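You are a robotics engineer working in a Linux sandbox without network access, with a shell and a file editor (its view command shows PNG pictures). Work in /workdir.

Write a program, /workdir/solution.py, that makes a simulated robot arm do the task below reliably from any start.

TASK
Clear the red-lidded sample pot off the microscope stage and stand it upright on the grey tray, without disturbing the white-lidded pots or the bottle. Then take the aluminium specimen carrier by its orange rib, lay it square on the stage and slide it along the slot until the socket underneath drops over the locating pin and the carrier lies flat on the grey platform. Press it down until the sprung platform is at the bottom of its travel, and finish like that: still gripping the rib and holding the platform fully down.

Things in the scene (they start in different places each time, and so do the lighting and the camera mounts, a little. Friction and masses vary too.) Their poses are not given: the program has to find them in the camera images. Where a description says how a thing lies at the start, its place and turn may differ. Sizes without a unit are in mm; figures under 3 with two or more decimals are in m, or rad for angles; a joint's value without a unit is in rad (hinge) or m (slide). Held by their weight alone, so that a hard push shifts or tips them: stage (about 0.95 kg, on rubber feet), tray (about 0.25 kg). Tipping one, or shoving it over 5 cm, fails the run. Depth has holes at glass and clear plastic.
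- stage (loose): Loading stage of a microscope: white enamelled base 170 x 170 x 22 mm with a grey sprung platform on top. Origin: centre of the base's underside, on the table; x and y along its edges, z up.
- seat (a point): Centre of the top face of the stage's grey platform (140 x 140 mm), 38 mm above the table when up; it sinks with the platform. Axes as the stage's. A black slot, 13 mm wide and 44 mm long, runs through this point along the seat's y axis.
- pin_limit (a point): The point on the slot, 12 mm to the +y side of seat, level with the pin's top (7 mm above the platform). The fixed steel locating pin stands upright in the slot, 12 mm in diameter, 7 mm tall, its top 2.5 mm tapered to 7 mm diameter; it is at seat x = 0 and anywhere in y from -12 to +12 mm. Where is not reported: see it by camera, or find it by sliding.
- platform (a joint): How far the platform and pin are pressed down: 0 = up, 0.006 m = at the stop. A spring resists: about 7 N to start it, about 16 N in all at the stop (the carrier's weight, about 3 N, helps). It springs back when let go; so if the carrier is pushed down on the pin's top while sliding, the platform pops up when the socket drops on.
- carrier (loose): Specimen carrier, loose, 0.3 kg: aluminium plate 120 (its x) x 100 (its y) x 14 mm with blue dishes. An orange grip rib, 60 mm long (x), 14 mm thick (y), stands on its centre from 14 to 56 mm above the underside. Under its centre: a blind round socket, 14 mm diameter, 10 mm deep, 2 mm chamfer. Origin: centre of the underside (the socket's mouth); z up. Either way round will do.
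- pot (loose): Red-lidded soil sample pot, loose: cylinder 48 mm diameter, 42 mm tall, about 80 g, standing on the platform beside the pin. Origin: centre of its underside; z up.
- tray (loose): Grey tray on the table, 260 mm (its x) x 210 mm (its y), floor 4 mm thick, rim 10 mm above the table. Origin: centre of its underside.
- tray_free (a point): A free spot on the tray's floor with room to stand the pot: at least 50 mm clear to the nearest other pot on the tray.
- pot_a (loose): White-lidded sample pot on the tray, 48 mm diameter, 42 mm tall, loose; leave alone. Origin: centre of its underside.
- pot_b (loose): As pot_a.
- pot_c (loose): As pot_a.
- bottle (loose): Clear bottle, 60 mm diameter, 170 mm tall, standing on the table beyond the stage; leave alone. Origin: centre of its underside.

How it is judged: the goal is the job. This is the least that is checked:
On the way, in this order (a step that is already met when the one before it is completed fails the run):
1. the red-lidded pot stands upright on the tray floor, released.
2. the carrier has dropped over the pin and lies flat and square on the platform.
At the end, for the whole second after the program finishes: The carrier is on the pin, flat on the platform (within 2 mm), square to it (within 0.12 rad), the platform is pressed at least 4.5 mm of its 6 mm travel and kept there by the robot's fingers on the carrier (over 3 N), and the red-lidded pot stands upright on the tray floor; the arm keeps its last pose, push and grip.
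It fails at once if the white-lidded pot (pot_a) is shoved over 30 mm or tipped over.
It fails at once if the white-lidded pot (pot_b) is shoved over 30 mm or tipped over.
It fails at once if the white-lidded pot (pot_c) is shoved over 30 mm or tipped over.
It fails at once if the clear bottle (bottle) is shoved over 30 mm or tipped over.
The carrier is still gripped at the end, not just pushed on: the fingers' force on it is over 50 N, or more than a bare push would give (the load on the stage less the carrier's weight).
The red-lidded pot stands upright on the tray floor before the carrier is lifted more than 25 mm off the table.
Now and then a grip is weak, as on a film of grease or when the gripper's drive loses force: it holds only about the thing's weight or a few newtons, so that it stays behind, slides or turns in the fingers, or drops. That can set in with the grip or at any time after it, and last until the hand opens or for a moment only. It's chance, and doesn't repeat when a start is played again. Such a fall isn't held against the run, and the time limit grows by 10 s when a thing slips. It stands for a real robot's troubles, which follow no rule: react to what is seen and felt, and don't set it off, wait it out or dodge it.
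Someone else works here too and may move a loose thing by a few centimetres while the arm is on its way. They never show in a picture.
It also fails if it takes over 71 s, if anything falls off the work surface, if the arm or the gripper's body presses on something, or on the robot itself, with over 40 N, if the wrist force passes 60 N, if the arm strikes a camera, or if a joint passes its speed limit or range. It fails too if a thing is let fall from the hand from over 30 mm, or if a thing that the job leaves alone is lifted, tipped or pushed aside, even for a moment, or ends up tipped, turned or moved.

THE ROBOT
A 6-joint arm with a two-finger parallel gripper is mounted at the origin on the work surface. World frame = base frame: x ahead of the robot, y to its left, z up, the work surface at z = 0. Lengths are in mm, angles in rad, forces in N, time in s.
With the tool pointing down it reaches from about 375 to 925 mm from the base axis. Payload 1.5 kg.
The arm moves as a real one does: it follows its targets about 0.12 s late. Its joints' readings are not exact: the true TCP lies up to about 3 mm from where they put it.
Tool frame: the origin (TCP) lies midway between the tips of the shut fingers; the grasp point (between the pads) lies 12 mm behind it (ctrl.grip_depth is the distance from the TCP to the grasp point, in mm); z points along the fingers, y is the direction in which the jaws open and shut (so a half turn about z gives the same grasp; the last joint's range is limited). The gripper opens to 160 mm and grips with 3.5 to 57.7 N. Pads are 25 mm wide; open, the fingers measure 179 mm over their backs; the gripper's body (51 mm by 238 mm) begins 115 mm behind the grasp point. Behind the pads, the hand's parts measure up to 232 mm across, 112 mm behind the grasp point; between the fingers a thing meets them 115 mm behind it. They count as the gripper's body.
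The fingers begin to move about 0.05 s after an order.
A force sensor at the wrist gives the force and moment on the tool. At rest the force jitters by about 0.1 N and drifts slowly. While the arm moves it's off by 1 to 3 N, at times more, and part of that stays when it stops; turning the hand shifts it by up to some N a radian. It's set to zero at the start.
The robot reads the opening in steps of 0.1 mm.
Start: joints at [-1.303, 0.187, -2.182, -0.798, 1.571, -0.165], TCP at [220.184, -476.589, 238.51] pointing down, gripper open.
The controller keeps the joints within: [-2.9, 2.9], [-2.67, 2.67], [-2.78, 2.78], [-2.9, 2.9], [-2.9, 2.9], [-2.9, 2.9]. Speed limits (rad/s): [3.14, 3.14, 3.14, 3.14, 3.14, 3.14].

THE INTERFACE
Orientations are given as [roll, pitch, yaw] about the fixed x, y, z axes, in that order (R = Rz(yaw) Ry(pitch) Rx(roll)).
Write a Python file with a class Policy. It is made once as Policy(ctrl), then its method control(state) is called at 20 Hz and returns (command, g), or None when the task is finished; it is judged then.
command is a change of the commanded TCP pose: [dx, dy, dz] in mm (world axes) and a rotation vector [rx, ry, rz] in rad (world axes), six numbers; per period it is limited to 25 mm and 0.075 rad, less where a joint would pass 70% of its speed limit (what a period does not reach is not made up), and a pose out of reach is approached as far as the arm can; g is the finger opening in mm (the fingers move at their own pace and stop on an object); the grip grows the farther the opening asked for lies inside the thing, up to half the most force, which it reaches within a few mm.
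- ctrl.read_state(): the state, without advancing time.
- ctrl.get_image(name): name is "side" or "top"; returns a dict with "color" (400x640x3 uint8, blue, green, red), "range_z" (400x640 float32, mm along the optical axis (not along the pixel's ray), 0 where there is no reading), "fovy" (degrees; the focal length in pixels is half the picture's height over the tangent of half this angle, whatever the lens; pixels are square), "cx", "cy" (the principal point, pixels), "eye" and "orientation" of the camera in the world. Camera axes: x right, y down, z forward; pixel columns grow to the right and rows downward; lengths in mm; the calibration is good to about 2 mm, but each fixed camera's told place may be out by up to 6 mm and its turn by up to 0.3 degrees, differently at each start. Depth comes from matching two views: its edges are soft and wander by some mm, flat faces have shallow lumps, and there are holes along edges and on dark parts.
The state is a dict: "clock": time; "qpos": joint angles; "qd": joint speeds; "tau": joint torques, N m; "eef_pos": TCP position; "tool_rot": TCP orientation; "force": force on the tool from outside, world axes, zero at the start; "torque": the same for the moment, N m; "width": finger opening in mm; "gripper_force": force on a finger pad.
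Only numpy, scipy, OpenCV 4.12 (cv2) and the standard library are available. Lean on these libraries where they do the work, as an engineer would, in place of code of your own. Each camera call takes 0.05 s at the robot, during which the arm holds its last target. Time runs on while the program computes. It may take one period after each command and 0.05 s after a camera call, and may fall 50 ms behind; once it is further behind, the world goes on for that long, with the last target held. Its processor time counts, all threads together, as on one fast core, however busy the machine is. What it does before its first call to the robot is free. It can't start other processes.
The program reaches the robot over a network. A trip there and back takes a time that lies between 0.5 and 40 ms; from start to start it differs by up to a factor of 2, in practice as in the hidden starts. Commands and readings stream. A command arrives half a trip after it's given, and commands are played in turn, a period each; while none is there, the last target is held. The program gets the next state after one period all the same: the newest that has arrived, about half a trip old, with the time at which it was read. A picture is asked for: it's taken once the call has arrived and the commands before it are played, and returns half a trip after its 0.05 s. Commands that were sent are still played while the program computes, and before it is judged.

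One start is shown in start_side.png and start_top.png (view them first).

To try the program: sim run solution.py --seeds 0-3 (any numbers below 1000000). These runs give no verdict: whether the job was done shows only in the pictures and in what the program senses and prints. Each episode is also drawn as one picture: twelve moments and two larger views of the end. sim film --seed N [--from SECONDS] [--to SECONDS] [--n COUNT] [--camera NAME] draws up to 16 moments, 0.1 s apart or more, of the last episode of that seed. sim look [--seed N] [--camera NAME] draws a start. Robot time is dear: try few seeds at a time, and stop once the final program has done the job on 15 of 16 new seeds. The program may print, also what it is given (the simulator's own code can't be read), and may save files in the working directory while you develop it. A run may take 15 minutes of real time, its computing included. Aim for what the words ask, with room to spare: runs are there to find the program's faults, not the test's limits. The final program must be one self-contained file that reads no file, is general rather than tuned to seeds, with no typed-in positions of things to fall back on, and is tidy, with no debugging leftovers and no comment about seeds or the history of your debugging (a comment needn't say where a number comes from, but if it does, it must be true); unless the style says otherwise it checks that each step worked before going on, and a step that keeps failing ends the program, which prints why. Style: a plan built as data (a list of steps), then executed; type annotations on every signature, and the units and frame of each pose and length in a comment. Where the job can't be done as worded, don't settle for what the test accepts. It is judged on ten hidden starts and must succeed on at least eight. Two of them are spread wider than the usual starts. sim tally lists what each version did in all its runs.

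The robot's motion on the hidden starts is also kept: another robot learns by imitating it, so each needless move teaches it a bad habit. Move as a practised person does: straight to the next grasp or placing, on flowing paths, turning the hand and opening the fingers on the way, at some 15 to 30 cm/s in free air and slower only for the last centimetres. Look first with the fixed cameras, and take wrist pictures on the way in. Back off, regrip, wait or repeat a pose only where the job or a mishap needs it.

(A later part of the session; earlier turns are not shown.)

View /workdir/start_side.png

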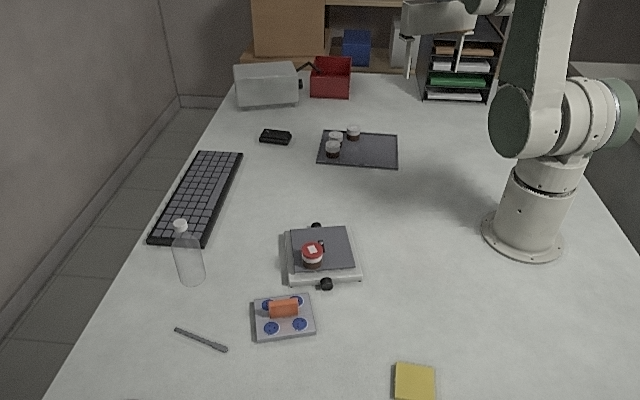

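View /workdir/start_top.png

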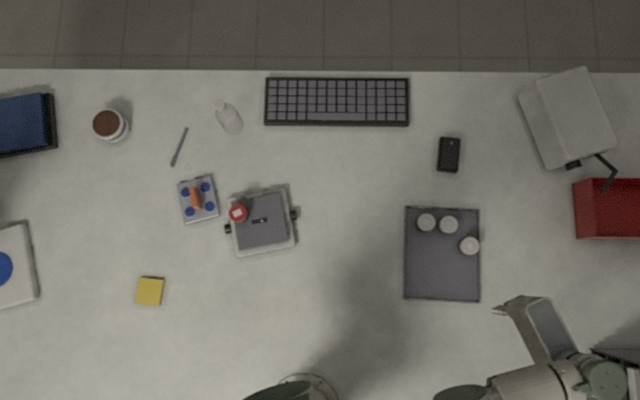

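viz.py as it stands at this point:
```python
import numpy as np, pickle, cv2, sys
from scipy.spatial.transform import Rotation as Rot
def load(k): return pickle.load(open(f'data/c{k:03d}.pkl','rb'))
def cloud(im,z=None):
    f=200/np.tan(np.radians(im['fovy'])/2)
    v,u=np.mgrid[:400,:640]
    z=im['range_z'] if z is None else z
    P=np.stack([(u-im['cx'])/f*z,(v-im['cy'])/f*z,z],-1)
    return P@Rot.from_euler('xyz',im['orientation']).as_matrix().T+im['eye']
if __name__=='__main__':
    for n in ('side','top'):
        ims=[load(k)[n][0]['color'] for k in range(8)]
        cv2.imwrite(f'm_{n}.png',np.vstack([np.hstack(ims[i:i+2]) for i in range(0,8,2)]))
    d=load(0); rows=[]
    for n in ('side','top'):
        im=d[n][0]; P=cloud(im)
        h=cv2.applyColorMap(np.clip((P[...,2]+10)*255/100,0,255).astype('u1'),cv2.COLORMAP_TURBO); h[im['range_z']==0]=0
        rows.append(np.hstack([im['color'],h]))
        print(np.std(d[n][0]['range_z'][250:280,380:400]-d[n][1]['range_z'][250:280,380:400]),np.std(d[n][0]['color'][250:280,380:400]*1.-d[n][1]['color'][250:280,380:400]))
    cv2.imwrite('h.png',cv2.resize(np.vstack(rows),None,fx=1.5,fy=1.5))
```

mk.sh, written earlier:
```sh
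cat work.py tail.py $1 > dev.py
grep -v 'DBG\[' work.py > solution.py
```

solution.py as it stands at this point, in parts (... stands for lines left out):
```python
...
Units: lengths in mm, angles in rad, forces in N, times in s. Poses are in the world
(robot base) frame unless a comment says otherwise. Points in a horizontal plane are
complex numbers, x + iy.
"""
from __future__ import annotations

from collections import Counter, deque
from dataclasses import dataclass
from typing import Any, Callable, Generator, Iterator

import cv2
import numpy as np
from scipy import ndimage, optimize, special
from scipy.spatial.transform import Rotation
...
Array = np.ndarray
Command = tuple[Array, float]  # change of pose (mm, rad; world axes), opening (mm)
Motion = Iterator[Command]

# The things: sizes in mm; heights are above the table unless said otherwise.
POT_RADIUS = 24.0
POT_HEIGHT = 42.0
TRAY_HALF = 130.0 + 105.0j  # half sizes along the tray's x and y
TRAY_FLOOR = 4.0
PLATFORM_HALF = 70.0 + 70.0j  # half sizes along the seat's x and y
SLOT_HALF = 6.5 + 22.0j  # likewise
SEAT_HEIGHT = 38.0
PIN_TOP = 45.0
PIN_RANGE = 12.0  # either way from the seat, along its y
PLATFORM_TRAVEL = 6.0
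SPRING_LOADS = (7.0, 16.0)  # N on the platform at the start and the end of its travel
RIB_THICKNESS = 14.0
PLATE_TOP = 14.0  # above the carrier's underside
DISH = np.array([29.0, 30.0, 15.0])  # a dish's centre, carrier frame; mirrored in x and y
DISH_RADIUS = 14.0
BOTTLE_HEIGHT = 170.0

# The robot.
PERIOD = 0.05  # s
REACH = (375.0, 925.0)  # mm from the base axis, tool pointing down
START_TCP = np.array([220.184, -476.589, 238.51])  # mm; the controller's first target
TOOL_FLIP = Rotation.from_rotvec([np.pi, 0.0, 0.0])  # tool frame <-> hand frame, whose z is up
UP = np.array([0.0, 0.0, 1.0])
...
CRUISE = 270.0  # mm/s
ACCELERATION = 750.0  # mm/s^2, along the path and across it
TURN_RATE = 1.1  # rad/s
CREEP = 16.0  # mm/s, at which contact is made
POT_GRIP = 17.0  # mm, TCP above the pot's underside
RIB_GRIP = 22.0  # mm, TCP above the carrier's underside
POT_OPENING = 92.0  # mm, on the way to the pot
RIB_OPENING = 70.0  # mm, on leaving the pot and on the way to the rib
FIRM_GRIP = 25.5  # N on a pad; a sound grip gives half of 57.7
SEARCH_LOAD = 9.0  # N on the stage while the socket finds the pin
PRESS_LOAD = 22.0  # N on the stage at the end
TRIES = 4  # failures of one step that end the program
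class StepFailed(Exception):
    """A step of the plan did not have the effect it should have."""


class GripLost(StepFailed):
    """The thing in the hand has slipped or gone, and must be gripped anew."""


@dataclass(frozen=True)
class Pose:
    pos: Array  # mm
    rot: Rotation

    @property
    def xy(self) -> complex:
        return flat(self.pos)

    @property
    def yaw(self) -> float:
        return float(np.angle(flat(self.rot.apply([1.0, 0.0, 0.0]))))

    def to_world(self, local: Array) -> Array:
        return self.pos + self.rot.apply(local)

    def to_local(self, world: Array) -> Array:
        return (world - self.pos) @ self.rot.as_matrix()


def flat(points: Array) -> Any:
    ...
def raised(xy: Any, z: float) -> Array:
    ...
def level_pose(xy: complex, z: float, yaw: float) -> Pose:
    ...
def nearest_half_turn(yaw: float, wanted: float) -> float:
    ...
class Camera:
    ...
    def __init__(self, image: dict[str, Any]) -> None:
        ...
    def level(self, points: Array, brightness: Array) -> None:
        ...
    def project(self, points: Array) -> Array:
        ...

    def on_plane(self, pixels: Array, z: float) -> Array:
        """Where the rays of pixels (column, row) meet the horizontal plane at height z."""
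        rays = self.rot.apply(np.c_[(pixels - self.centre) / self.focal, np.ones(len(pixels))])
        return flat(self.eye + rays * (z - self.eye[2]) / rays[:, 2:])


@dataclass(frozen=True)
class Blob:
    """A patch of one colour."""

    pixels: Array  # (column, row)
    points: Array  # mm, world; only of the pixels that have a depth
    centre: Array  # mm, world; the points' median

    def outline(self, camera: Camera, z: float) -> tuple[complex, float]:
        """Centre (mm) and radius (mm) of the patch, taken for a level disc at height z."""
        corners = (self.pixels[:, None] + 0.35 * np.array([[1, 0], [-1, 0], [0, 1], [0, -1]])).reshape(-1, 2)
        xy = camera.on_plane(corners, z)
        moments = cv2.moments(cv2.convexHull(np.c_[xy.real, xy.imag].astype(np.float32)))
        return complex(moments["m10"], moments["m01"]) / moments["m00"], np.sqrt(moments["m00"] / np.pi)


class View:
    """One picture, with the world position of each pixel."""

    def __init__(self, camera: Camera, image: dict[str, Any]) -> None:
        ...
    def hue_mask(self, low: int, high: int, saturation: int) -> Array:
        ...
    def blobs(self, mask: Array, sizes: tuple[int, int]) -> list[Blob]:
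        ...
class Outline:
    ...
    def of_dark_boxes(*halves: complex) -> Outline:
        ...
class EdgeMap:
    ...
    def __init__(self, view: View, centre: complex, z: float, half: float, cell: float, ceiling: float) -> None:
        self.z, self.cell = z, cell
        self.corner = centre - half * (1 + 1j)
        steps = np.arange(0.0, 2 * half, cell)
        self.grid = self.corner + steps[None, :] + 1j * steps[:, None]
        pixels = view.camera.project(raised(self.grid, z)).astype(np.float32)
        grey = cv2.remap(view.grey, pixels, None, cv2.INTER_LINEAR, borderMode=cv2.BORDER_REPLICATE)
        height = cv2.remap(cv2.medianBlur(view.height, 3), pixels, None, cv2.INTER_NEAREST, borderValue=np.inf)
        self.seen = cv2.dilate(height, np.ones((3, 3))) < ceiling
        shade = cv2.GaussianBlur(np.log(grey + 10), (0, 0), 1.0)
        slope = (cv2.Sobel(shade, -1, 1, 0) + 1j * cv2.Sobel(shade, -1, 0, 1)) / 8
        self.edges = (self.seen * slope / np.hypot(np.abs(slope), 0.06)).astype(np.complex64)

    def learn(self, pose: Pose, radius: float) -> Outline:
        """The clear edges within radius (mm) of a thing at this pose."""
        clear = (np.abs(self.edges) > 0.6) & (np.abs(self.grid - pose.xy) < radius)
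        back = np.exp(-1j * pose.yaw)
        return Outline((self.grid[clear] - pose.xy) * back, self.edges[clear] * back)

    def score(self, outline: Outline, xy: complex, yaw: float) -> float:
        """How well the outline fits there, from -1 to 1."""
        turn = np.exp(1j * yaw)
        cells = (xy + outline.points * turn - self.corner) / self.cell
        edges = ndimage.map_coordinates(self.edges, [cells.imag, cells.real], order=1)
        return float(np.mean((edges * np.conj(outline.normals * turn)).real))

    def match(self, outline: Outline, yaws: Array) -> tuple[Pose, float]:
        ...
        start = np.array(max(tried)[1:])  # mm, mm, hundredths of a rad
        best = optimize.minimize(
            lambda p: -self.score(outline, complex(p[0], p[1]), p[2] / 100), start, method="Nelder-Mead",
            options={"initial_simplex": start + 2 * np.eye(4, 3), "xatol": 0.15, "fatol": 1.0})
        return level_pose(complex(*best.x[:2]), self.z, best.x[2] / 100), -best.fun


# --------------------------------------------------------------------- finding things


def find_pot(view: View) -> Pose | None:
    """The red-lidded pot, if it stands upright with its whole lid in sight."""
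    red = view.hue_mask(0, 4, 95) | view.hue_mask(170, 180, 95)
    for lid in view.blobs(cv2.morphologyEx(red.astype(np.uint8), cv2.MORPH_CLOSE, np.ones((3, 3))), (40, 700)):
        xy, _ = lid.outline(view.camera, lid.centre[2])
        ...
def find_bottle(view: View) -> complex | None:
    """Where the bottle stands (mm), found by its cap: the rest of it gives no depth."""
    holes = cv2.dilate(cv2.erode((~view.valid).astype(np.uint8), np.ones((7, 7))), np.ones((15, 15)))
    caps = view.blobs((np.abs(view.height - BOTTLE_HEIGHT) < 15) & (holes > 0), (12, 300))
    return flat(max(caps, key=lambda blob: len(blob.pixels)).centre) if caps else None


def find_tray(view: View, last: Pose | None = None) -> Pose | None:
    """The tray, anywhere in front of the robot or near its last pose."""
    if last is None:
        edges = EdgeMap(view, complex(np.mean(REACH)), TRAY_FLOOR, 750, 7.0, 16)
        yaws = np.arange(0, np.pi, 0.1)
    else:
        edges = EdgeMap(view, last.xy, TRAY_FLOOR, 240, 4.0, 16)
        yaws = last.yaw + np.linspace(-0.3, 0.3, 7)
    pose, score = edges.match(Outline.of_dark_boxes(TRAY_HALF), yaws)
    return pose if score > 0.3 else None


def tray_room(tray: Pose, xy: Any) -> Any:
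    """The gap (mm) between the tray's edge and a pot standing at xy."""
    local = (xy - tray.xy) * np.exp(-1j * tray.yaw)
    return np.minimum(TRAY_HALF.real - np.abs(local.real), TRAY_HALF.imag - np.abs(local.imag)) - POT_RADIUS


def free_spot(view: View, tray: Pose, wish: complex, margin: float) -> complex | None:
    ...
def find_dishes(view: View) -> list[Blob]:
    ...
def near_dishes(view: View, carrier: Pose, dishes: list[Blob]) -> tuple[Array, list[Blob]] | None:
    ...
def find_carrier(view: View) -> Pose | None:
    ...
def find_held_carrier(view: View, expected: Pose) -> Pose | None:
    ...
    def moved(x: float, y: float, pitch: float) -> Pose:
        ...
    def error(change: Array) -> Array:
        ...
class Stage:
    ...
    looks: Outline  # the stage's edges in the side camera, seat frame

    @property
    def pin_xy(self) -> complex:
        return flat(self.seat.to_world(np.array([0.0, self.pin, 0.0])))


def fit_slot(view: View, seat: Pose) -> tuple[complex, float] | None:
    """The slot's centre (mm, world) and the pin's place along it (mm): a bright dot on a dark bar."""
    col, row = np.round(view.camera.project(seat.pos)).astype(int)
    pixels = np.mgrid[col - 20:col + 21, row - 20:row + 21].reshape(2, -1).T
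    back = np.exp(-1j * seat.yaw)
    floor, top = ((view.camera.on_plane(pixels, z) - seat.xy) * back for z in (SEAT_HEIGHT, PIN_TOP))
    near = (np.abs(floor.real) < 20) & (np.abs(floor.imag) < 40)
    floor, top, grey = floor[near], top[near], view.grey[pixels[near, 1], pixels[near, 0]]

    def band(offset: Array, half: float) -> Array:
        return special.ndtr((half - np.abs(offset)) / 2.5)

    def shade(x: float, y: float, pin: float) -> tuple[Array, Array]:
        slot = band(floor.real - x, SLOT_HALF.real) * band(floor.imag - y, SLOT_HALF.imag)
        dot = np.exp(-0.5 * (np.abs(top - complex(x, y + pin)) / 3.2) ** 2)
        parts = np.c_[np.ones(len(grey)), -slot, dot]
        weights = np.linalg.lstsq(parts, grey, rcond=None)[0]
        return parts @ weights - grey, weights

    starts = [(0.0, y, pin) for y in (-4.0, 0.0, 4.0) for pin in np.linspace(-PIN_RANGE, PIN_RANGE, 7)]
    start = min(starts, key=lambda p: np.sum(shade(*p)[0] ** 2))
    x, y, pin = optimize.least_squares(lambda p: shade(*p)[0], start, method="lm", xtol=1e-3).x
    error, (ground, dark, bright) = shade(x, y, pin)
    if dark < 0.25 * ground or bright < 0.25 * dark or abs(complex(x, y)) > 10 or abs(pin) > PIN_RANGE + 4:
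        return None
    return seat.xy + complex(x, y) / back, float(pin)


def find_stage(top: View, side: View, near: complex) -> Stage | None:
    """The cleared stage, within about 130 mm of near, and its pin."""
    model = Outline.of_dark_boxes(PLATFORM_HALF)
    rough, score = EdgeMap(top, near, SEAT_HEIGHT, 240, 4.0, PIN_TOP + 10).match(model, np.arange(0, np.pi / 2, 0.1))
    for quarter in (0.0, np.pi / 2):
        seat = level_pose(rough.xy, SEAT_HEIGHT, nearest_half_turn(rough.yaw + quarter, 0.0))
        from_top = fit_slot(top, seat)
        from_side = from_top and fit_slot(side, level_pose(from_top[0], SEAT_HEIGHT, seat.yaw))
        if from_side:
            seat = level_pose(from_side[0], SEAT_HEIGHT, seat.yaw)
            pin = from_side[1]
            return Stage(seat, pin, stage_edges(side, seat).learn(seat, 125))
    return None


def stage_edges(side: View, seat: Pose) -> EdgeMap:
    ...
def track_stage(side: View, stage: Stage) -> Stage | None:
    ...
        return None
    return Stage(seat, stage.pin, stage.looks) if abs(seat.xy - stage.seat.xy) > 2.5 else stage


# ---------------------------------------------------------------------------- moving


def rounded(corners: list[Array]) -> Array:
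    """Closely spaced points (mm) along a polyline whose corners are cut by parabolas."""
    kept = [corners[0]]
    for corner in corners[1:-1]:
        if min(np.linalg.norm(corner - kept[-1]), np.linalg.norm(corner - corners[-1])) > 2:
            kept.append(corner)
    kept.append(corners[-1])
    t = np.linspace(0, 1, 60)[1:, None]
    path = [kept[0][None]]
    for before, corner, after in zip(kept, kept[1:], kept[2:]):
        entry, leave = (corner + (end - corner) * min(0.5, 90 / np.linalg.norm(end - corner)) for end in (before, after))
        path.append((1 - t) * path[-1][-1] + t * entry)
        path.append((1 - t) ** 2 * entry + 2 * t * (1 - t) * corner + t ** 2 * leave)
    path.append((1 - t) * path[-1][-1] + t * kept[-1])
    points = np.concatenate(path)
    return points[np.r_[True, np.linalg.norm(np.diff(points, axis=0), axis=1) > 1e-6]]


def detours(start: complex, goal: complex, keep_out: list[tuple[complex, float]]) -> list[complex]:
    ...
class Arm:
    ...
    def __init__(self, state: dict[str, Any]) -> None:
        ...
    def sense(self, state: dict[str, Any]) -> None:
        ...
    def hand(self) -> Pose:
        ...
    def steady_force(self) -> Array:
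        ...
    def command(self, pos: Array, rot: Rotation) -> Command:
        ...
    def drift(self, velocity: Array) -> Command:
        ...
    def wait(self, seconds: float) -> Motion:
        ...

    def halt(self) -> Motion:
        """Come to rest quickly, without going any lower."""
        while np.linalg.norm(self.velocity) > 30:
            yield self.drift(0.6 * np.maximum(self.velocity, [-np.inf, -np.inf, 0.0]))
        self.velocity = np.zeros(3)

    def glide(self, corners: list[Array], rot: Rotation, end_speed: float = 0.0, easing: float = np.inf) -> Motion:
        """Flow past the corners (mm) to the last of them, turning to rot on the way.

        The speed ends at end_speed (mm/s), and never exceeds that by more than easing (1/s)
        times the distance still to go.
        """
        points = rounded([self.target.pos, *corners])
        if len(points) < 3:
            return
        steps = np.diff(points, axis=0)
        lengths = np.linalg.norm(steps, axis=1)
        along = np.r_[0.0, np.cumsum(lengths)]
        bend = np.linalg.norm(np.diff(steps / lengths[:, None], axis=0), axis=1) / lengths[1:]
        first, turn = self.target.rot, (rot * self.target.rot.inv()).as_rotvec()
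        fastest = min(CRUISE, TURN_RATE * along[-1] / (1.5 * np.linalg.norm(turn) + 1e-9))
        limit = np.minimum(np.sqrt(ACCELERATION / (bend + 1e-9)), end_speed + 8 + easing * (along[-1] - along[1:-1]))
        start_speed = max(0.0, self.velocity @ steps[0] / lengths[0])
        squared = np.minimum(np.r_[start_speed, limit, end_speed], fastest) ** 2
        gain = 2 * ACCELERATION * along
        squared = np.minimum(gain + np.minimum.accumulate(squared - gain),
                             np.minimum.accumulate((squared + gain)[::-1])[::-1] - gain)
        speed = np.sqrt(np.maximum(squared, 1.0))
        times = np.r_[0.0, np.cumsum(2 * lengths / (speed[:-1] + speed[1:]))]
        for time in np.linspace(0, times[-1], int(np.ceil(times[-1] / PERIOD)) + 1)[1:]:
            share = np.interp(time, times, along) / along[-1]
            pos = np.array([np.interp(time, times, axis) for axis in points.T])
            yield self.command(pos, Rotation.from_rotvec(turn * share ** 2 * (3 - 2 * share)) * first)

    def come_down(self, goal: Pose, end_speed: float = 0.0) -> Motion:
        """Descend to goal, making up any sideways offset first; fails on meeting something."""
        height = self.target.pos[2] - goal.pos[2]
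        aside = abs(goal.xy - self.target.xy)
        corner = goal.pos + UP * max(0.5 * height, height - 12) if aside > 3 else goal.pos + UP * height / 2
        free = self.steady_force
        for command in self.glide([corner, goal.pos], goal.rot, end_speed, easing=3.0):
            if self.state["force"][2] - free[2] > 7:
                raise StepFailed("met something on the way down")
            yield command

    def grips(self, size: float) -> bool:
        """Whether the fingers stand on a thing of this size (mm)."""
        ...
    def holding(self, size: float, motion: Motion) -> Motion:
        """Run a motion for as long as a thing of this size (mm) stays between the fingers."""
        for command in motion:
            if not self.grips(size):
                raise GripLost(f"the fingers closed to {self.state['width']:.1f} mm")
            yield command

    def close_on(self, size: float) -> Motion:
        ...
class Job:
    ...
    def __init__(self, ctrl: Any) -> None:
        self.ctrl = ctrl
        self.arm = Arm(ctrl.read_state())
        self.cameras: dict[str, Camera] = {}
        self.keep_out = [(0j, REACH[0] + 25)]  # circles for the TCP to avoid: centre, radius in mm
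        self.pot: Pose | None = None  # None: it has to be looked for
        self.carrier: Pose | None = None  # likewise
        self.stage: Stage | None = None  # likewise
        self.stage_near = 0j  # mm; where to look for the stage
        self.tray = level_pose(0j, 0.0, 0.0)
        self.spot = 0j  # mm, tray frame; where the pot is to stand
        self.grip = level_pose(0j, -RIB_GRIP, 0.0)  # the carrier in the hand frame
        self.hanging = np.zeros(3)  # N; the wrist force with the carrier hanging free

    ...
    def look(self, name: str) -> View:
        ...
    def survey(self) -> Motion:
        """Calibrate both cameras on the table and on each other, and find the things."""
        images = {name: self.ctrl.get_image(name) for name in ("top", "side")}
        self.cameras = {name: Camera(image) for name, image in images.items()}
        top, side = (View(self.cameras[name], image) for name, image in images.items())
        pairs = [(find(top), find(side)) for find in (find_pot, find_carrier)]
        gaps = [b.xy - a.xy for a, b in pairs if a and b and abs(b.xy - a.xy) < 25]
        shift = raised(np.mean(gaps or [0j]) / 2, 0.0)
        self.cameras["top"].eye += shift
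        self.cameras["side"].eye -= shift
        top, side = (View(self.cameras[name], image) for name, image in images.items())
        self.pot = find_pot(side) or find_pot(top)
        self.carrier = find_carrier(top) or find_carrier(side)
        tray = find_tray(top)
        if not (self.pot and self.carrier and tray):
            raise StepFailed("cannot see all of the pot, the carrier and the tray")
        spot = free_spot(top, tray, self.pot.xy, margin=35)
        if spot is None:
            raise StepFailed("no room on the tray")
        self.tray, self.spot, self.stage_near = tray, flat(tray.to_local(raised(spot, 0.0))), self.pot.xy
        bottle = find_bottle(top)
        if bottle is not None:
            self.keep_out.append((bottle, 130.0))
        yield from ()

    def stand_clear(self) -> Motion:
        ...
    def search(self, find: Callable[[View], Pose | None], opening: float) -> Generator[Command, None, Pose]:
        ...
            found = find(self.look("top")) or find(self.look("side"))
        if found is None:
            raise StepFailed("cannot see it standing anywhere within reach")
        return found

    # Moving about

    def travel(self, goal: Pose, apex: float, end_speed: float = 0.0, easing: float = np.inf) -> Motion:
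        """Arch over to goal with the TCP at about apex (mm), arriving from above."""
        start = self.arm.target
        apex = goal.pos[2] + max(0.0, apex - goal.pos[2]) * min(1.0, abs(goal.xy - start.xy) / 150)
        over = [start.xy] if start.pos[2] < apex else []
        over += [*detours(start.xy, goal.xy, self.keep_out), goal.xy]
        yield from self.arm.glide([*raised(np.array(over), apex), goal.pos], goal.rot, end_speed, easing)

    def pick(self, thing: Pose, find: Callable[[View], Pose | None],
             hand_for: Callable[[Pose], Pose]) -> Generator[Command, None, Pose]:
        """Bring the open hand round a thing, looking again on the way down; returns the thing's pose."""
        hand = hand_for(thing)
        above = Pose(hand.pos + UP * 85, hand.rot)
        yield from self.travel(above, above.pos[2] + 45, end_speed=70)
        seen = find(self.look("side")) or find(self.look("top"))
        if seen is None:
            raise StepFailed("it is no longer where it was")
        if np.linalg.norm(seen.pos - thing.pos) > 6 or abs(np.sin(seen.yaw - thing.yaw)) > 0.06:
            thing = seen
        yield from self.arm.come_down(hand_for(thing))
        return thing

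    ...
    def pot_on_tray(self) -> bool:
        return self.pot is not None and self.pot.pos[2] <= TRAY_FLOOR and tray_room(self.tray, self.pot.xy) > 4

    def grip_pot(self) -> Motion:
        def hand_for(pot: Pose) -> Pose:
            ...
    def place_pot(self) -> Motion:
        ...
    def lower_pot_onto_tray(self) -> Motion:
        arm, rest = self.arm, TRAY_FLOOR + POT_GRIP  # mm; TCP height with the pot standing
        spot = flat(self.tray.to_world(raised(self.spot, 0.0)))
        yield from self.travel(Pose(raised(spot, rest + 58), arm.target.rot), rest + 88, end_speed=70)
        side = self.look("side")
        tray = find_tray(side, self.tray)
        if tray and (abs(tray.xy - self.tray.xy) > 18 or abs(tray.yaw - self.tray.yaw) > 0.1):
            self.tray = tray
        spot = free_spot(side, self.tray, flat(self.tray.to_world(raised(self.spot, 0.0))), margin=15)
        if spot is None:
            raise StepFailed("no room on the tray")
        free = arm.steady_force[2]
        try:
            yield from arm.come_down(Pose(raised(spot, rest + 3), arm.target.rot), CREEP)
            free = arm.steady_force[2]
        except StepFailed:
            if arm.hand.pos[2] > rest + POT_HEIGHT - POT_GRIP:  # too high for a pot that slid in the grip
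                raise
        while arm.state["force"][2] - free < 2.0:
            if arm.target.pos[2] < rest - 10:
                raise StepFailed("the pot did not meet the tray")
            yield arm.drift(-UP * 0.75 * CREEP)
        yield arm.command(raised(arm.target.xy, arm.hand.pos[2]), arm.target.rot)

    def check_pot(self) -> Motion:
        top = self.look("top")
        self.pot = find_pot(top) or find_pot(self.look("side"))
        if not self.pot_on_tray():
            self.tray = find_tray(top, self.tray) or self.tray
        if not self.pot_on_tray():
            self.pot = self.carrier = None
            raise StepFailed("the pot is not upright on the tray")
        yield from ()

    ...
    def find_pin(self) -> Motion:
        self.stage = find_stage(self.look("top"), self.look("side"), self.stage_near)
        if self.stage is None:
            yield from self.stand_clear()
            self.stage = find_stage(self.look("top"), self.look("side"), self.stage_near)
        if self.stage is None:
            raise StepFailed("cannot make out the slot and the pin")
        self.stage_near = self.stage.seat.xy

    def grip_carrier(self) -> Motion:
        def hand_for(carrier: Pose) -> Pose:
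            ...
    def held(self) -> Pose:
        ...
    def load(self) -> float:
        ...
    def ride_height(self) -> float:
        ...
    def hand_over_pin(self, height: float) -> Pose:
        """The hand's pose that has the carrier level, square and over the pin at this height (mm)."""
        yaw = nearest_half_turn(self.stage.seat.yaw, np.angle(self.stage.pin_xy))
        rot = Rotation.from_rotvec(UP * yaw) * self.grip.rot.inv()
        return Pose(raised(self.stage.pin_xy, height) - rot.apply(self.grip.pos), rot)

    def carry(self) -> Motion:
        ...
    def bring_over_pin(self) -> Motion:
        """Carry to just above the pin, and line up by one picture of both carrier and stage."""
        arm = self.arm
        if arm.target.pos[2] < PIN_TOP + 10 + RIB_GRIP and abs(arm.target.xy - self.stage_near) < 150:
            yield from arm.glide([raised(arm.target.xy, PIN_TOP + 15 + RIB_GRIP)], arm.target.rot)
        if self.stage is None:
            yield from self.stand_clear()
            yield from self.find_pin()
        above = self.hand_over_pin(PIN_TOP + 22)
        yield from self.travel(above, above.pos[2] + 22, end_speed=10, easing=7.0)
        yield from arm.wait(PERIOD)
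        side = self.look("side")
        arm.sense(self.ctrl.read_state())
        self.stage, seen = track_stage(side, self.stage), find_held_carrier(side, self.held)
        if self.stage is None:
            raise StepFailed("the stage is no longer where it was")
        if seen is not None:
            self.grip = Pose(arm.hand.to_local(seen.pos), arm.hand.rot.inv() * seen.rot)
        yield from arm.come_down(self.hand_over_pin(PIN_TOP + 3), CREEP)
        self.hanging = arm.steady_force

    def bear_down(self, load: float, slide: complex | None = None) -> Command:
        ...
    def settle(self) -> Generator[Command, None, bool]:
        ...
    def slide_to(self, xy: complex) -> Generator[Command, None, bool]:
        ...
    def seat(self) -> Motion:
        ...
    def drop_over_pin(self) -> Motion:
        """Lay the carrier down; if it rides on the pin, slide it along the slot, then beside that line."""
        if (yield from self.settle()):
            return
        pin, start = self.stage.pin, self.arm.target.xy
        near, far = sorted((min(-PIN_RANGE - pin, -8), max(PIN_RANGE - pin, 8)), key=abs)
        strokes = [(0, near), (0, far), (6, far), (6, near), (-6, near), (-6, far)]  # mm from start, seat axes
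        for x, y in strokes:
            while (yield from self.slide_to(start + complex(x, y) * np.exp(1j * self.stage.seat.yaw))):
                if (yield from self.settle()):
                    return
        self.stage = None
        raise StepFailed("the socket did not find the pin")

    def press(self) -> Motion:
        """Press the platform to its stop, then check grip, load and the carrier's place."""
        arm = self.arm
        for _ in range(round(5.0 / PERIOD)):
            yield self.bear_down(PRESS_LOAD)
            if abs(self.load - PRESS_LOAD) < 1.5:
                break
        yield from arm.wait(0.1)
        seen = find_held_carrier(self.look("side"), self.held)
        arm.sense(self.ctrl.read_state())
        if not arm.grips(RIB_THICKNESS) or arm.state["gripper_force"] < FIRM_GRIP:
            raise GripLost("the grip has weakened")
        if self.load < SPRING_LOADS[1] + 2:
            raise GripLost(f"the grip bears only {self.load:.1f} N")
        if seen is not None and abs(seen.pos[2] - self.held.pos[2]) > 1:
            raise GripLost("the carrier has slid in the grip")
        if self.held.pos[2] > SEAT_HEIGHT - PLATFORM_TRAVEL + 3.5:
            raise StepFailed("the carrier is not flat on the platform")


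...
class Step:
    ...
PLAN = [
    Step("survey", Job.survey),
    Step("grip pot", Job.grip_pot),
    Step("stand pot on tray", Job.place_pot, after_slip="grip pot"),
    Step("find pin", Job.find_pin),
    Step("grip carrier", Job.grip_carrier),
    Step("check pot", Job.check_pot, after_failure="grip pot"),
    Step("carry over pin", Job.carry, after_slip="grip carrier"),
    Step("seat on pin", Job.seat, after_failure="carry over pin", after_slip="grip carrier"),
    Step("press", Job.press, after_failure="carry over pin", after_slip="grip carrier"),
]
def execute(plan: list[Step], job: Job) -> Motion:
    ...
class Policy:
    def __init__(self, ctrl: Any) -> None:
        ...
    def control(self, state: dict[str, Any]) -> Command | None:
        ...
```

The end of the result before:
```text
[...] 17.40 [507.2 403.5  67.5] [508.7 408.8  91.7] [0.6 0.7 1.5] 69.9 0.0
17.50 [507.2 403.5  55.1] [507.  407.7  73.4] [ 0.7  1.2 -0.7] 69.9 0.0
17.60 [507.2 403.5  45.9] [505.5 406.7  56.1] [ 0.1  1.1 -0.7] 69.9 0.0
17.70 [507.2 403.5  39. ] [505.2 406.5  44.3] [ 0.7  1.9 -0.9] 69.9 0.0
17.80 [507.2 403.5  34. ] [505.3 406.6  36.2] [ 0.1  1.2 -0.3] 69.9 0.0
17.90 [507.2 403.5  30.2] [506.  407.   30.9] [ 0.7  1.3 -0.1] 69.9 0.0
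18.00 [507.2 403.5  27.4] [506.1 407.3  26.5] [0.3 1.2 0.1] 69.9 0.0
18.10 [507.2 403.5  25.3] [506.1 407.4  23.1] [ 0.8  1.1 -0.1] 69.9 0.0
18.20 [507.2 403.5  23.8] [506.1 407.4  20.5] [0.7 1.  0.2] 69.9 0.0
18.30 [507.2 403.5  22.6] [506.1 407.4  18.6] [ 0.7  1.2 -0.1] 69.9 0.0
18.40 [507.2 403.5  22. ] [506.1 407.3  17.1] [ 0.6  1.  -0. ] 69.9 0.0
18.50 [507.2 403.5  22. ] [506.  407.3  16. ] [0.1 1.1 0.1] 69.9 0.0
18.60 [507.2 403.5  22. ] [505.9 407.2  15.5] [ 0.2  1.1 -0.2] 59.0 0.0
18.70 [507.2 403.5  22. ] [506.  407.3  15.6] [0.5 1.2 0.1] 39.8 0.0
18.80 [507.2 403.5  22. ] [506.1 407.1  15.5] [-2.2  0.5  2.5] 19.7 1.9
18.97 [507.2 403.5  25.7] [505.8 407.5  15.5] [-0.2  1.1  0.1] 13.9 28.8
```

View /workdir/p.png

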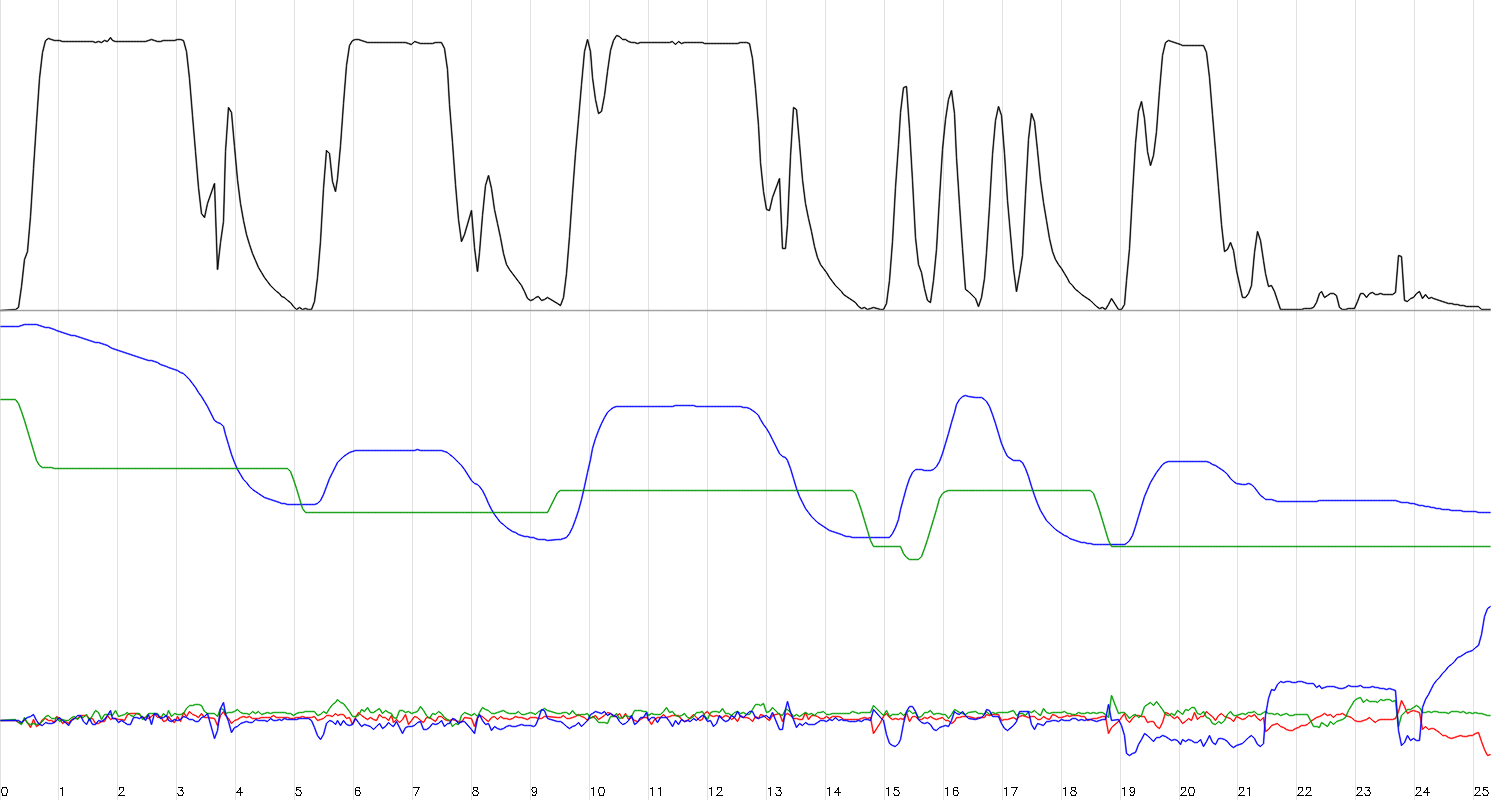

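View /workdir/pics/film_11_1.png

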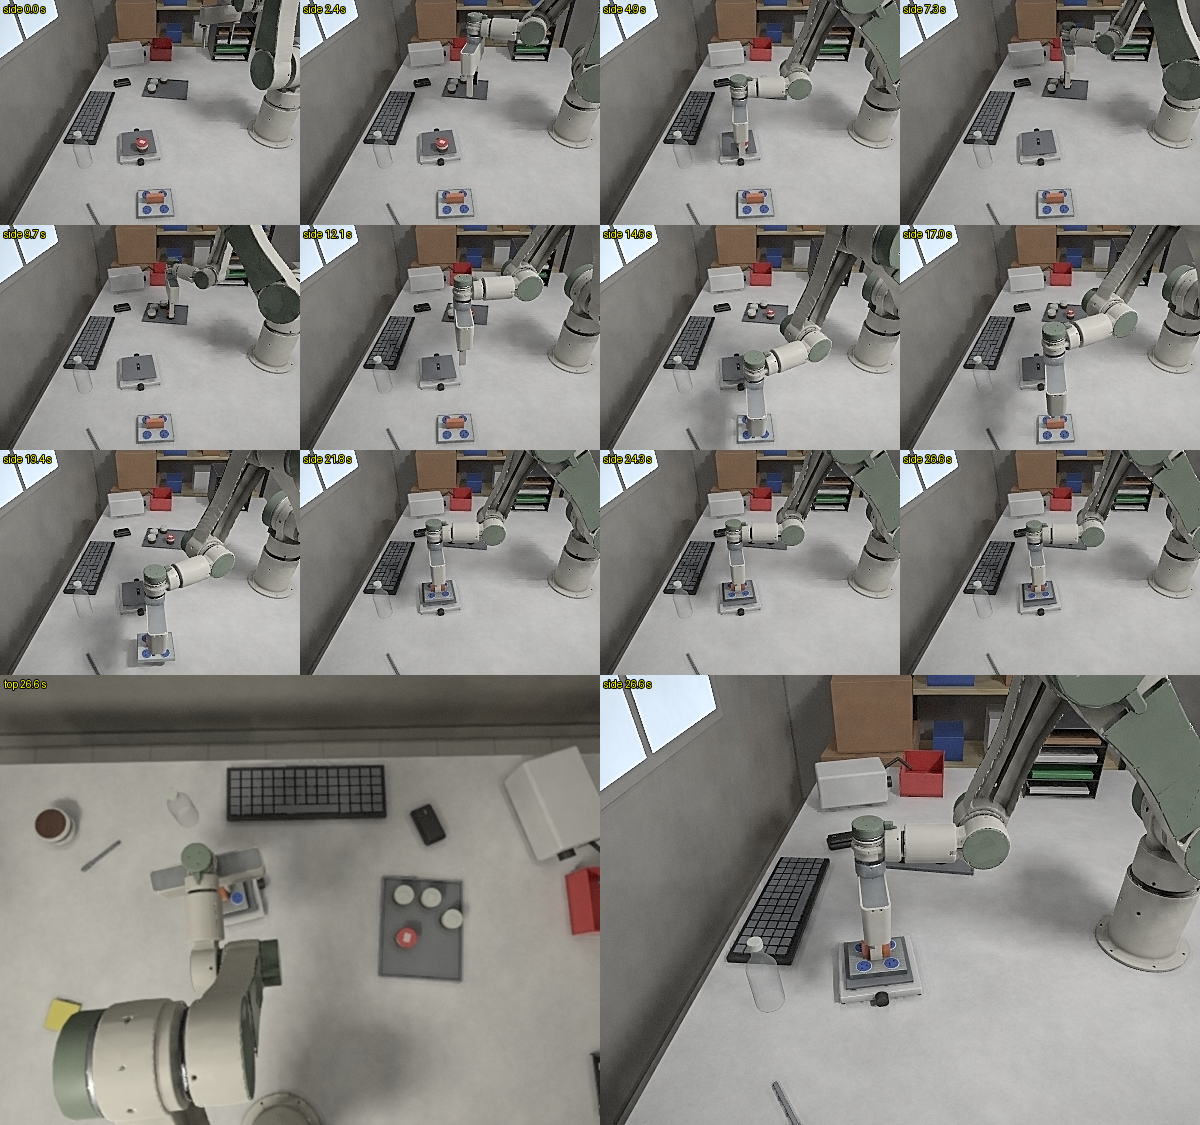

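```bash
cd /workdir; cat > t2.py <<'E'
import work; from work import *; work.DBG={}
from viz import load
out=[]
for n in ('top','side'):
  for z in (14,):
    acc=[]
    for k in range(8):
        im=load(k)[n][0]; cam=Camera(im); v=View(cam,im); c=find_carrier(v)
        g=np.arange(-75,75,.25)+.125; G=c.xy+(g[:,None]+1j*g[None,:])*np.exp(1j*c.yaw)
        acc.append(cv2.remap(v.colour,cam.project(raised(G,z)).astype('f4'),None,cv2.INTER_CUBIC).astype('f4'))
    a=np.mean(acc,0); 
    b=(a[...,0]-a[...,2])/a.mean(-1); nn,lab,st,ce=cv2.connectedComponentsWithStats((b>.26).astype('u1'))
    print(n,(ce[1:]*.25-75+.125).round(1),st[1:,2:4]*.25, (st[1:,:2]*.25-75))
    a=cv2.convertScaleAbs(a,alpha=1.4); cv2.rectangle(a,(100,60),(500,540),(0,255,0)); out.append(a)
cv2.imwrite('o1.png',np.hstack(out))
E
python3 t2.py
```

View /workdir/o1.png

```text
top [[-29.7 -29. ]
 [ 30.3 -30.1]
 [-29.6  29. ]
 [ 31.2  29.5]] [[27.   27.  ]
 [23.75 26.25]
 [27.5  27.25]
 [20.75 26.25]] [[-43.25 -42.5 ]
 [ 18.   -42.5 ]
 [-43.25  15.5 ]
 [ 21.    16.  ]]
side [[ 29.4 -29.1]
 [-31.2 -38.6]
 [ 29.3  29.3]] [[29.75 29.25]
 [20.75 12.  ]
 [29.5  29.5 ]] [[ 14.5  -43.75]
 [-41.25 -43.5 ]
 [ 14.5   14.5 ]]
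```

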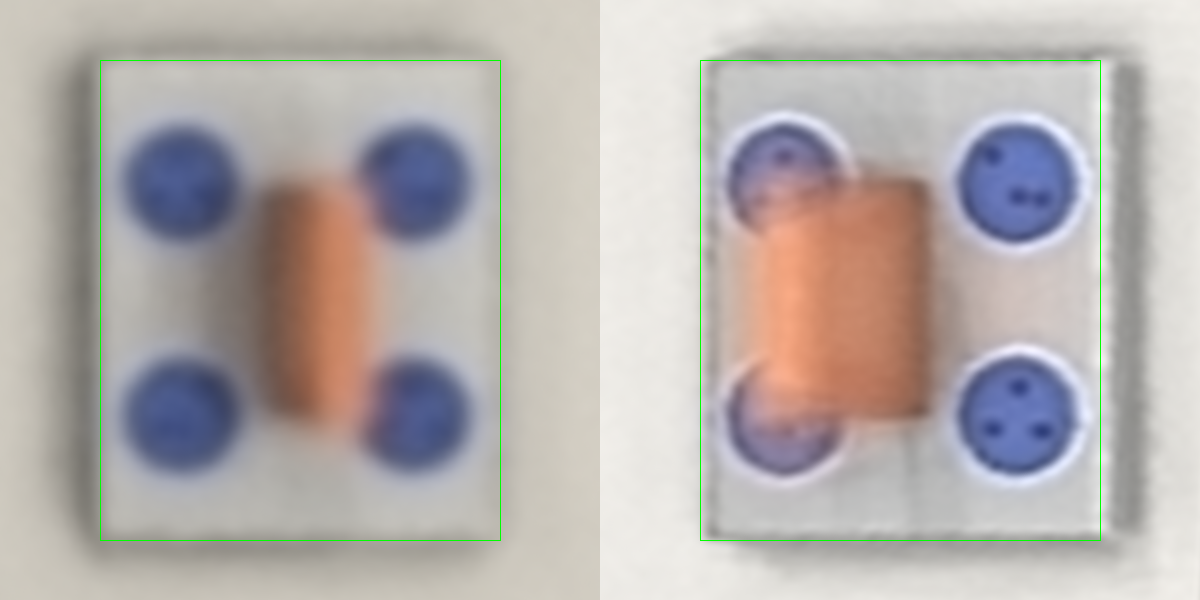

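```bash
cd /workdir; cat > ed.py <<'E'
class Ed:
    def __init__(s): s.s=open('work.py').read()
    def r(s,a,b):
        assert s.s.count(a)==1,(s.s.count(a),a); s.s=s.s.replace(a,b)
    def between(s,a,b,new):
        i=s.s.index(a); j=s.s.index(b,i); s.s=s.s[:i]+new+s.s[j:]
    def save(s): open('work.py','w').write(s.s)
E
python3 - <<'E'
from ed import Ed
e=Ed()
e.r("np.array([29.0, 30.0, 15.0])","np.array([29.0, 29.0, 16.0])")
e.r("PLATE_TOP = 14.0  # above the carrier's underside\n","")
e.r("PIN_RANGE =","PIN_GLINT = 3.5  # how far from the pin's axis, towards a level camera, its bright spot lies\nPIN_RANGE =")
e.r("""    near = (np.abs(floor.real) < 20)""","""    sight = view.camera.eye - seat.pos
    top = top - PIN_GLINT * flat(sight) / np.linalg.norm(sight) * back
    near = (np.abs(floor.real) < 20)""")
e.r("pin = from_side[1]\n","pin = float(np.clip((from_top[1] + from_side[1]) / 2, -PIN_RANGE, PIN_RANGE))\n")
# learned outlines for stage and tray
e.r("""        self.seen = cv2.dilate(height, np.ones((3, 3))) < ceiling
""","""        seen = cv2.dilate(height, np.ones((3, 3))) < ceiling
        eye = view.camera.eye
        self.true_xy = flat(eye) + (self.grid - flat(eye)) * (eye[2] - height) / (eye[2] - z)
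""")
e.r("borderValue=np.inf","borderValue=1e4")
e.r("self.seen * slope","seen * slope")
e.between("    def learn(","    def score(",'''    def learn(self, pose: Pose, half: complex) -> Outline:
        """The clear edges on a thing at this pose, within these half sizes (mm, its own frame)."""
        back = np.exp(-1j * pose.yaw)
        local = (self.true_xy - pose.xy) * back
        clear = (np.abs(self.edges) > 0.6) & (np.abs(local.real) < half.real) & (np.abs(local.imag) < half.imag)
        return Outline((self.grid[clear] - pose.xy) * back, self.edges[clear] * back)

''')
e.r("""# --------------------------------------------------------------------- finding things
""",'''@dataclass(frozen=True)
class Landmark:
    """A thing that lies on the table, with its look in the side camera, to tell if it gets moved."""

    pose: Pose
    outline: Outline
    ceiling: float  # mm; what is higher is not part of it

    @staticmethod
    def learn(side: View, pose: Pose, half: complex, ceiling: float) -> Landmark:
        edges = EdgeMap(side, pose.xy, pose.pos[2], abs(half) + 40, 3.0, ceiling)
        return Landmark(pose, edges.learn(pose, half), ceiling)

    def track(self, side: View) -> Landmark | None:
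        """Where it is now, up to 70 mm away, by what of it shows past the hand."""
        reach = np.abs(self.outline.points).max()
        edges = EdgeMap(side, self.pose.xy, self.pose.pos[2], reach + 75, 3.0, self.ceiling)
        pose, score = edges.match(self.outline, self.pose.yaw + np.linspace(-0.32, 0.32, 9))
        DBG['track']=score,pose.xy-self.pose.xy,pose.yaw-self.pose.yaw
        return replace(self, pose=pose) if score > 0.15 else None


# --------------------------------------------------------------------- finding things
''')
e.r("import dataclass","import dataclass, replace")
e.between("def find_tray(","def tray_room",'''def find_tray(view: View) -> Pose | None:
    """The tray, anywhere in front of the robot."""
    edges = EdgeMap(view, complex(np.mean(REACH)), TRAY_FLOOR, 750, 7.0, TRAY_CEILING)
    pose, score = edges.match(Outline.of_dark_boxes(TRAY_HALF), np.arange(0, np.pi, 0.1))
    DBG['tray']=score
    return pose if score > 0.4 else None


''')
e.r("TRAY_FLOOR = 4.0\n","TRAY_FLOOR = 4.0\nTRAY_CEILING = 17.0  # the rim's height plus the depth's error\nSTAGE_HALF = 92.0 + 105.0j  # the base with its knobs and a margin\n")
e.between("@dataclass(frozen=True)\nclass Stage:","def fit_slot",'''@dataclass(frozen=True)
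class Stage:
    seat: Landmark  # as the side camera sees it
    pin: float  # mm along the seat's y axis

    @property
    def yaw(self) -> float:
        return self.seat.pose.yaw

    @property
    def pin_xy(self) -> complex:
        return flat(self.seat.pose.to_world(np.array([0.0, self.pin, 0.0])))


''')
e.between("            return Stage(seat, pin,","# ------",'''            return Stage(Landmark.learn(side, seat, STAGE_HALF, PIN_TOP + 5), pin)
    return None


''')
e.s=e.s.replace("self.stage.seat.yaw","self.stage.yaw").replace("self.stage.seat.xy","self.stage.seat.pose.xy")
e.r("""        arm.sense(self.ctrl.read_state())
        self.stage, seen = track_stage(side, self.stage), find_held_carrier(side, self.held)
        if self.stage is None:
            raise StepFailed("the stage is no longer where it was")
""","""        seat, seen = self.stage.seat.track(side), find_held_carrier(side, self.held)
        if seat is None:
            self.stage = None
            raise StepFailed("the stage is no longer where it was")
        self.stage = replace(self.stage, seat=seat)
""")
e.r("        self.tray = level_pose(0j, 0.0, 0.0)\n","        self.tray: Landmark | None = None\n")
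e.r("        self.tray, self.spot, self.stage_near = tray, flat(tray.to_local(raised(spot, 0.0))), self.pot.xy\n","""        self.tray = Landmark.learn(side, tray, TRAY_HALF + (15 + 25j), TRAY_CEILING)
        self.spot, self.stage_near = tray.to_local(raised(spot, TRAY_FLOOR)), self.pot.xy
""")
e.r("self.spot = 0j ","self.spot = np.zeros(3) ")
e.r("tray_room(self.tray, self.pot.xy)","tray_room(self.tray.pose, self.pot.xy)")
e.between("        spot = flat(self.tray.to_world","        if spot is None:","""        above = self.tray.pose.to_world(self.spot) + UP * (POT_GRIP + 52)
        yield from self.travel(Pose(above, arm.target.rot), above[2] + 36, end_speed=90)
        side = self.look("side")
        self.tray = self.tray.track(side) or self.tray
        spot = free_spot(side, self.tray.pose, flat(self.tray.pose.to_world(self.spot)), margin=15)
""")
e.r("""        top = self.look("top")
        self.pot = find_pot(top) or find_pot(self.look("side"))
        if not self.pot_on_tray():
            self.tray = find_tray(top, self.tray) or self.tray
""","""        self.pot = find_pot(self.look("top"))
        if not self.pot_on_tray():
            side = self.look("side")
            self.pot, self.tray = find_pot(side) or self.pot, self.tray.track(side) or self.tray
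""")
# guards after the command has gone out
e.r("""            if self.state["force"][2] - free[2] > 7:
                raise StepFailed("met something on the way down")
            yield command
""","""            yield command
            if self.state["force"][2] - free[2] > 7:
                raise StepFailed("met something on the way down")
""")
e.r("""            if not self.grips(size):
                raise GripLost(f"the fingers closed to {self.state['width']:.1f} mm")
            yield command
""","""            yield command
            if not self.grips(size):
                raise GripLost(f"the fingers closed to {self.state['width']:.1f} mm")
""")
# smoother approach
e.r("""        entry, leave = (corner + (end - corner) * min(0.5, 90 / np.linalg.norm(end - corner)) for end in (before, after))
""","""        shares = 0.6 if before is kept[0] else 0.5, last_cut if after is kept[-1] else 0.5
        entry, leave = (corner + (end - corner) * min(share, 100 / np.linalg.norm(end - corner))
                        for end, share in zip((before, after), shares))
""")
e.r('''def rounded(corners: list[Array]) -> Array:
    """Closely spaced points (mm) along a polyline whose corners are cut by parabolas."""''','''def rounded(corners: list[Array], last_cut: float) -> Array:
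    """Closely spaced points (mm) along a polyline whose corners are cut by parabolas.

    last_cut is the share of the last leg that may be curved.
    """''')
e.between("    def glide(","        if len(points) < 3",'''    def glide(self, corners: list[Array], rot: Rotation, end_speed: float = 0.0,
              careful: bool = False) -> Motion:
        """Flow past the corners (mm) to the last of them, turning to rot and ending at end_speed (mm/s).

        A careful move ends on a straight line and slows down over its last centimetres.
        """
        points = rounded([self.target.pos, *corners], 0.4 if careful else 0.95)
''')
e.r("""        limit = np.minimum(np.sqrt(ACCELERATION / (bend + 1e-9)), end_speed + 8 + easing * (along[-1] - along[1:-1]))
""","""        limit = np.sqrt(ACCELERATION / (bend + 1e-9))
        if careful:
            limit = np.minimum(limit, np.minimum(22 + 3.0 * (along[-1] - along[1:-1]), 130))
""")
e.r("end_speed, easing=3.0)","end_speed, careful=True)")
e.r("end_speed: float = 0.0, easing: float = np.inf) -> Motion:\n        \"\"\"Arch","end_speed: float = 0.0) -> Motion:\n        \"\"\"Arch")
e.r("goal.rot, end_speed, easing)","goal.rot, end_speed)")
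e.r("above.pos[2] + 45, end_speed=70)","above.pos[2] + 50, end_speed=110)")
e.r("""        above = self.hand_over_pin(PIN_TOP + 22)
        yield from self.travel(above, above.pos[2] + 22, end_speed=10, easing=7.0)
        yield from arm.wait(PERIOD)
""","""        above = self.hand_over_pin(PIN_TOP + 18)
        yield from self.travel(above, above.pos[2] + 26)
        yield from arm.wait(2 * PERIOD)
""")
e.r("abs(self.load - PRESS_LOAD) < 1.5","abs(self.load - PRESS_LOAD) < 1.0")
e.save()
E
sh mk.sh; sim run dev.py --seeds 2-5
```

```text
seed 2: ran (19.27 s, 0.12 s of it while the program computed)
  peaks (forces smoothed over 0.04 s; joint_speed as a share of its limit): {'wrist_N': 20.68, 'joint_speed': 0.25}; upsets: ['carrier was moved 19 mm at 10.9 s']
  printed:
      0.00 survey: pot=(80.39 24.39) radii=(12.26 12.94) tray=0.88 
      4.95 grip pot: pot=(79.33 24.39) pick=[0.04 1.4  0.  ] 
      8.51 stand pot on tray: track=(0.63 0.36+0.46j 0.00) touch=4.58 
      8.51 find pin: stage=(0.70 P[630.71  85.16  38.  ]1.375) slot=[  0.3  -1.1  -3.  107.2  82.3 184.   14.8] pins=((632.55+89.15j -3.25) (632.61+88.02j -3.04) P[630.71  85.16  38.  ]1.375) 
      13.09 grip carrier: radii=(14.49 14.75) pick=[16.99 -9.26  0.  ] 
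      13.09 check pot: pot=(47.06 25.15) 
      15.26 carry over pin: track=(0.46 -0.06-0.27j 0.00) radii=(13.70 14.55) rise=0.93 change=[-1.19  1.81  0.02] grip=[ -1.28   1.54 -22.27] 
      16.01 seat on pin:  ride=0.0
      17.97 press: radii=(13.02 13.75) rise=0.94 change=[ 0.14 -0.28 -0.01] end=((31.93 1.07-0.08j) 23.62 31.92) 
    Done: the carrier is on the pin, held down with 24 N.
      saved 4
seed 3: ran (19.66 s, 0.12 s of it while the program computed)
  peaks (forces smoothed over 0.04 s; joint_speed as a share of its limit): {'wrist_N': 18.26, 'joint_speed': 0.21}; upsets: ['carrier was moved 25 mm at 10.0 s']
  printed:
      0.00 survey: pot=(79.82 24.84) radii=(12.56 12.51) tray=0.80 
      4.38 grip pot: pot=(79.84 24.80) pick=[-0.07  0.03  0.  ] 
      7.64 stand pot on tray: track=(0.60 -0.47-0.54j 0.00) touch=-0.50 
      7.64 find pin: stage=(0.60 P[603.59 -51.53  38.  ]0.001) slot=[ -1.1  -3.3   7.8 116.8  84.6 155.1  11.3] pins=((607.63-50.02j 6.05) (606.51-53.28j 7.80) P[603.59 -51.53  38.  ]0.001) 
      12.70 grip carrier: radii=(14.49 14.45) pick=[-14.39  21.95   0.  ] 
      12.70 check pot: pot=(46.94 24.39) 
      15.76 carry over pin: track=(0.43 -0.24-0.47j 0.00) radii=(13.23 13.08) rise=-0.46 change=[-0.3  -1.13 -0.02] grip=[ -0.6   -1.12 -22.29] 
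      16.51 seat on pin:  ride=0.0
      18.36 press: radii=(13.24 13.07) rise=-2.09 change=[-0.21 -0.13  0.02] end=((31.96 1.26-0.30j) 21.69 31.96) 
    Done: the carrier is on the pin, held down with 22 N.
      saved 3
seed 4: ran (19.92 s, 0.12 s of it while the program computed)
  peaks (forces smoothed over 0.04 s; joint_speed as a share of its limit): {'wrist_N': 20.25, 'joint_speed': 0.33}
  printed:
      0.00 survey: pot=(80.67 23.28) radii=(13.18 13.41) tray=0.87 
      4.48 grip pot: pot=(81.10 23.42) pick=[0.06 0.1  0.  ] 
      8.15 stand pot on tray: track=(0.61 1.27-1.38j 0.00) touch=0.54 
      8.15 find pin: stage=(0.72 P[652.3  -87.25  38.  ]1.346) slot=[  1.    0.2   7.6  84.9  43.  101.6   7.4] pins=((653.51-86.10j 8.56) (654.51-86.10j 7.64) P[652.3  -87.25  38.  ]1.346) 
      12.88 grip carrier: radii=(14.06 14.06) pick=[-1.15 -1.05  0.  ] 
      12.88 check pot: pot=(47.78 25.32) 
      15.95 carry over pin: track=(0.40 0.37+0.57j -0.00) radii=(12.62 11.87) rise=-0.81 change=[ 0.   -2.85  0.01] grip=[  0.72  -2.78 -22.34] 
      16.70 seat on pin:  ride=0.0
      18.62 press: radii=(12.93 12.45) rise=0.18 change=[-0.27 -0.06  0.01] end=((31.93 1.96+0.01j) 22.99 31.93) 
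    Done: the carrier is on the pin, held down with 23 N.
      saved 2
seed 5: ran (23.05 s, 0.12 s of it while the program computed)
  peaks (forces smoothed over 0.04 s; joint_speed as a share of its limit): {'wrist_N': 18.55, 'joint_speed': 0.34}
  printed:
      0.00 survey: pot=(79.89 25.05) radii=(13.63 13.71) tray=0.88 
      4.74 grip pot: pot=(79.74 25.12) pick=[ 0.14 -0.41  0.  ] 
      8.40 stand pot on tray: track=(0.64 -0.79-0.82j -0.00) touch=0.48 
      8.40 find pin: stage=(0.75 P[663.87  17.69  38.  ]1.469) slot=[  0.3  -1.4  -8.2 107.3  72.5 139.2  10.8] pins=((664.83+20.08j -9.58) (665.03+18.67j -8.21) P[663.87  17.69  38.  ]1.469) 
      13.07 grip carrier: radii=(14.57 14.75) pick=[-1.45 -1.84  0.  ] 
      13.07 check pot: pot=(46.54 24.72) 
      13.59 FAIL carry over pin:  
    13.6 s, 'carry over pin' failed: the fingers closed to 6.3 mm
      16.86 grip carrier: radii=(14.44 14.66) pick=[-0.    0.01  0.  ] 
      16.86 check pot: pot=(46.77 24.90) 
      19.43 carry over pin: track=(0.46 1.01+0.92j 0.00) radii=(12.95 14.42) rise=0.15 change=[-1.3  -2.43  0.  ] grip=[ -0.99  -2.55 -22.43] 
      20.18 seat on pin:  ride=0.3
      21.75 press: radii=(13.62 14.18) rise=0.08 change=[-0.09  0.06 -0.  ] end=((32.15 0.36-0.70j) 22.05 32.15) 
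    Done: the carrier is on the pin, held down with 22 N.
      saved 5
seed 2 drawn, picture: /workdir/pics/film_15_2.png
seed 3 drawn, picture: /workdir/pics/film_15_3.png
seed 4 drawn, picture: /workdir/pics/film_15_4.png
seed 5 drawn, picture: /workdir/pics/film_15_5.png
4 run
```

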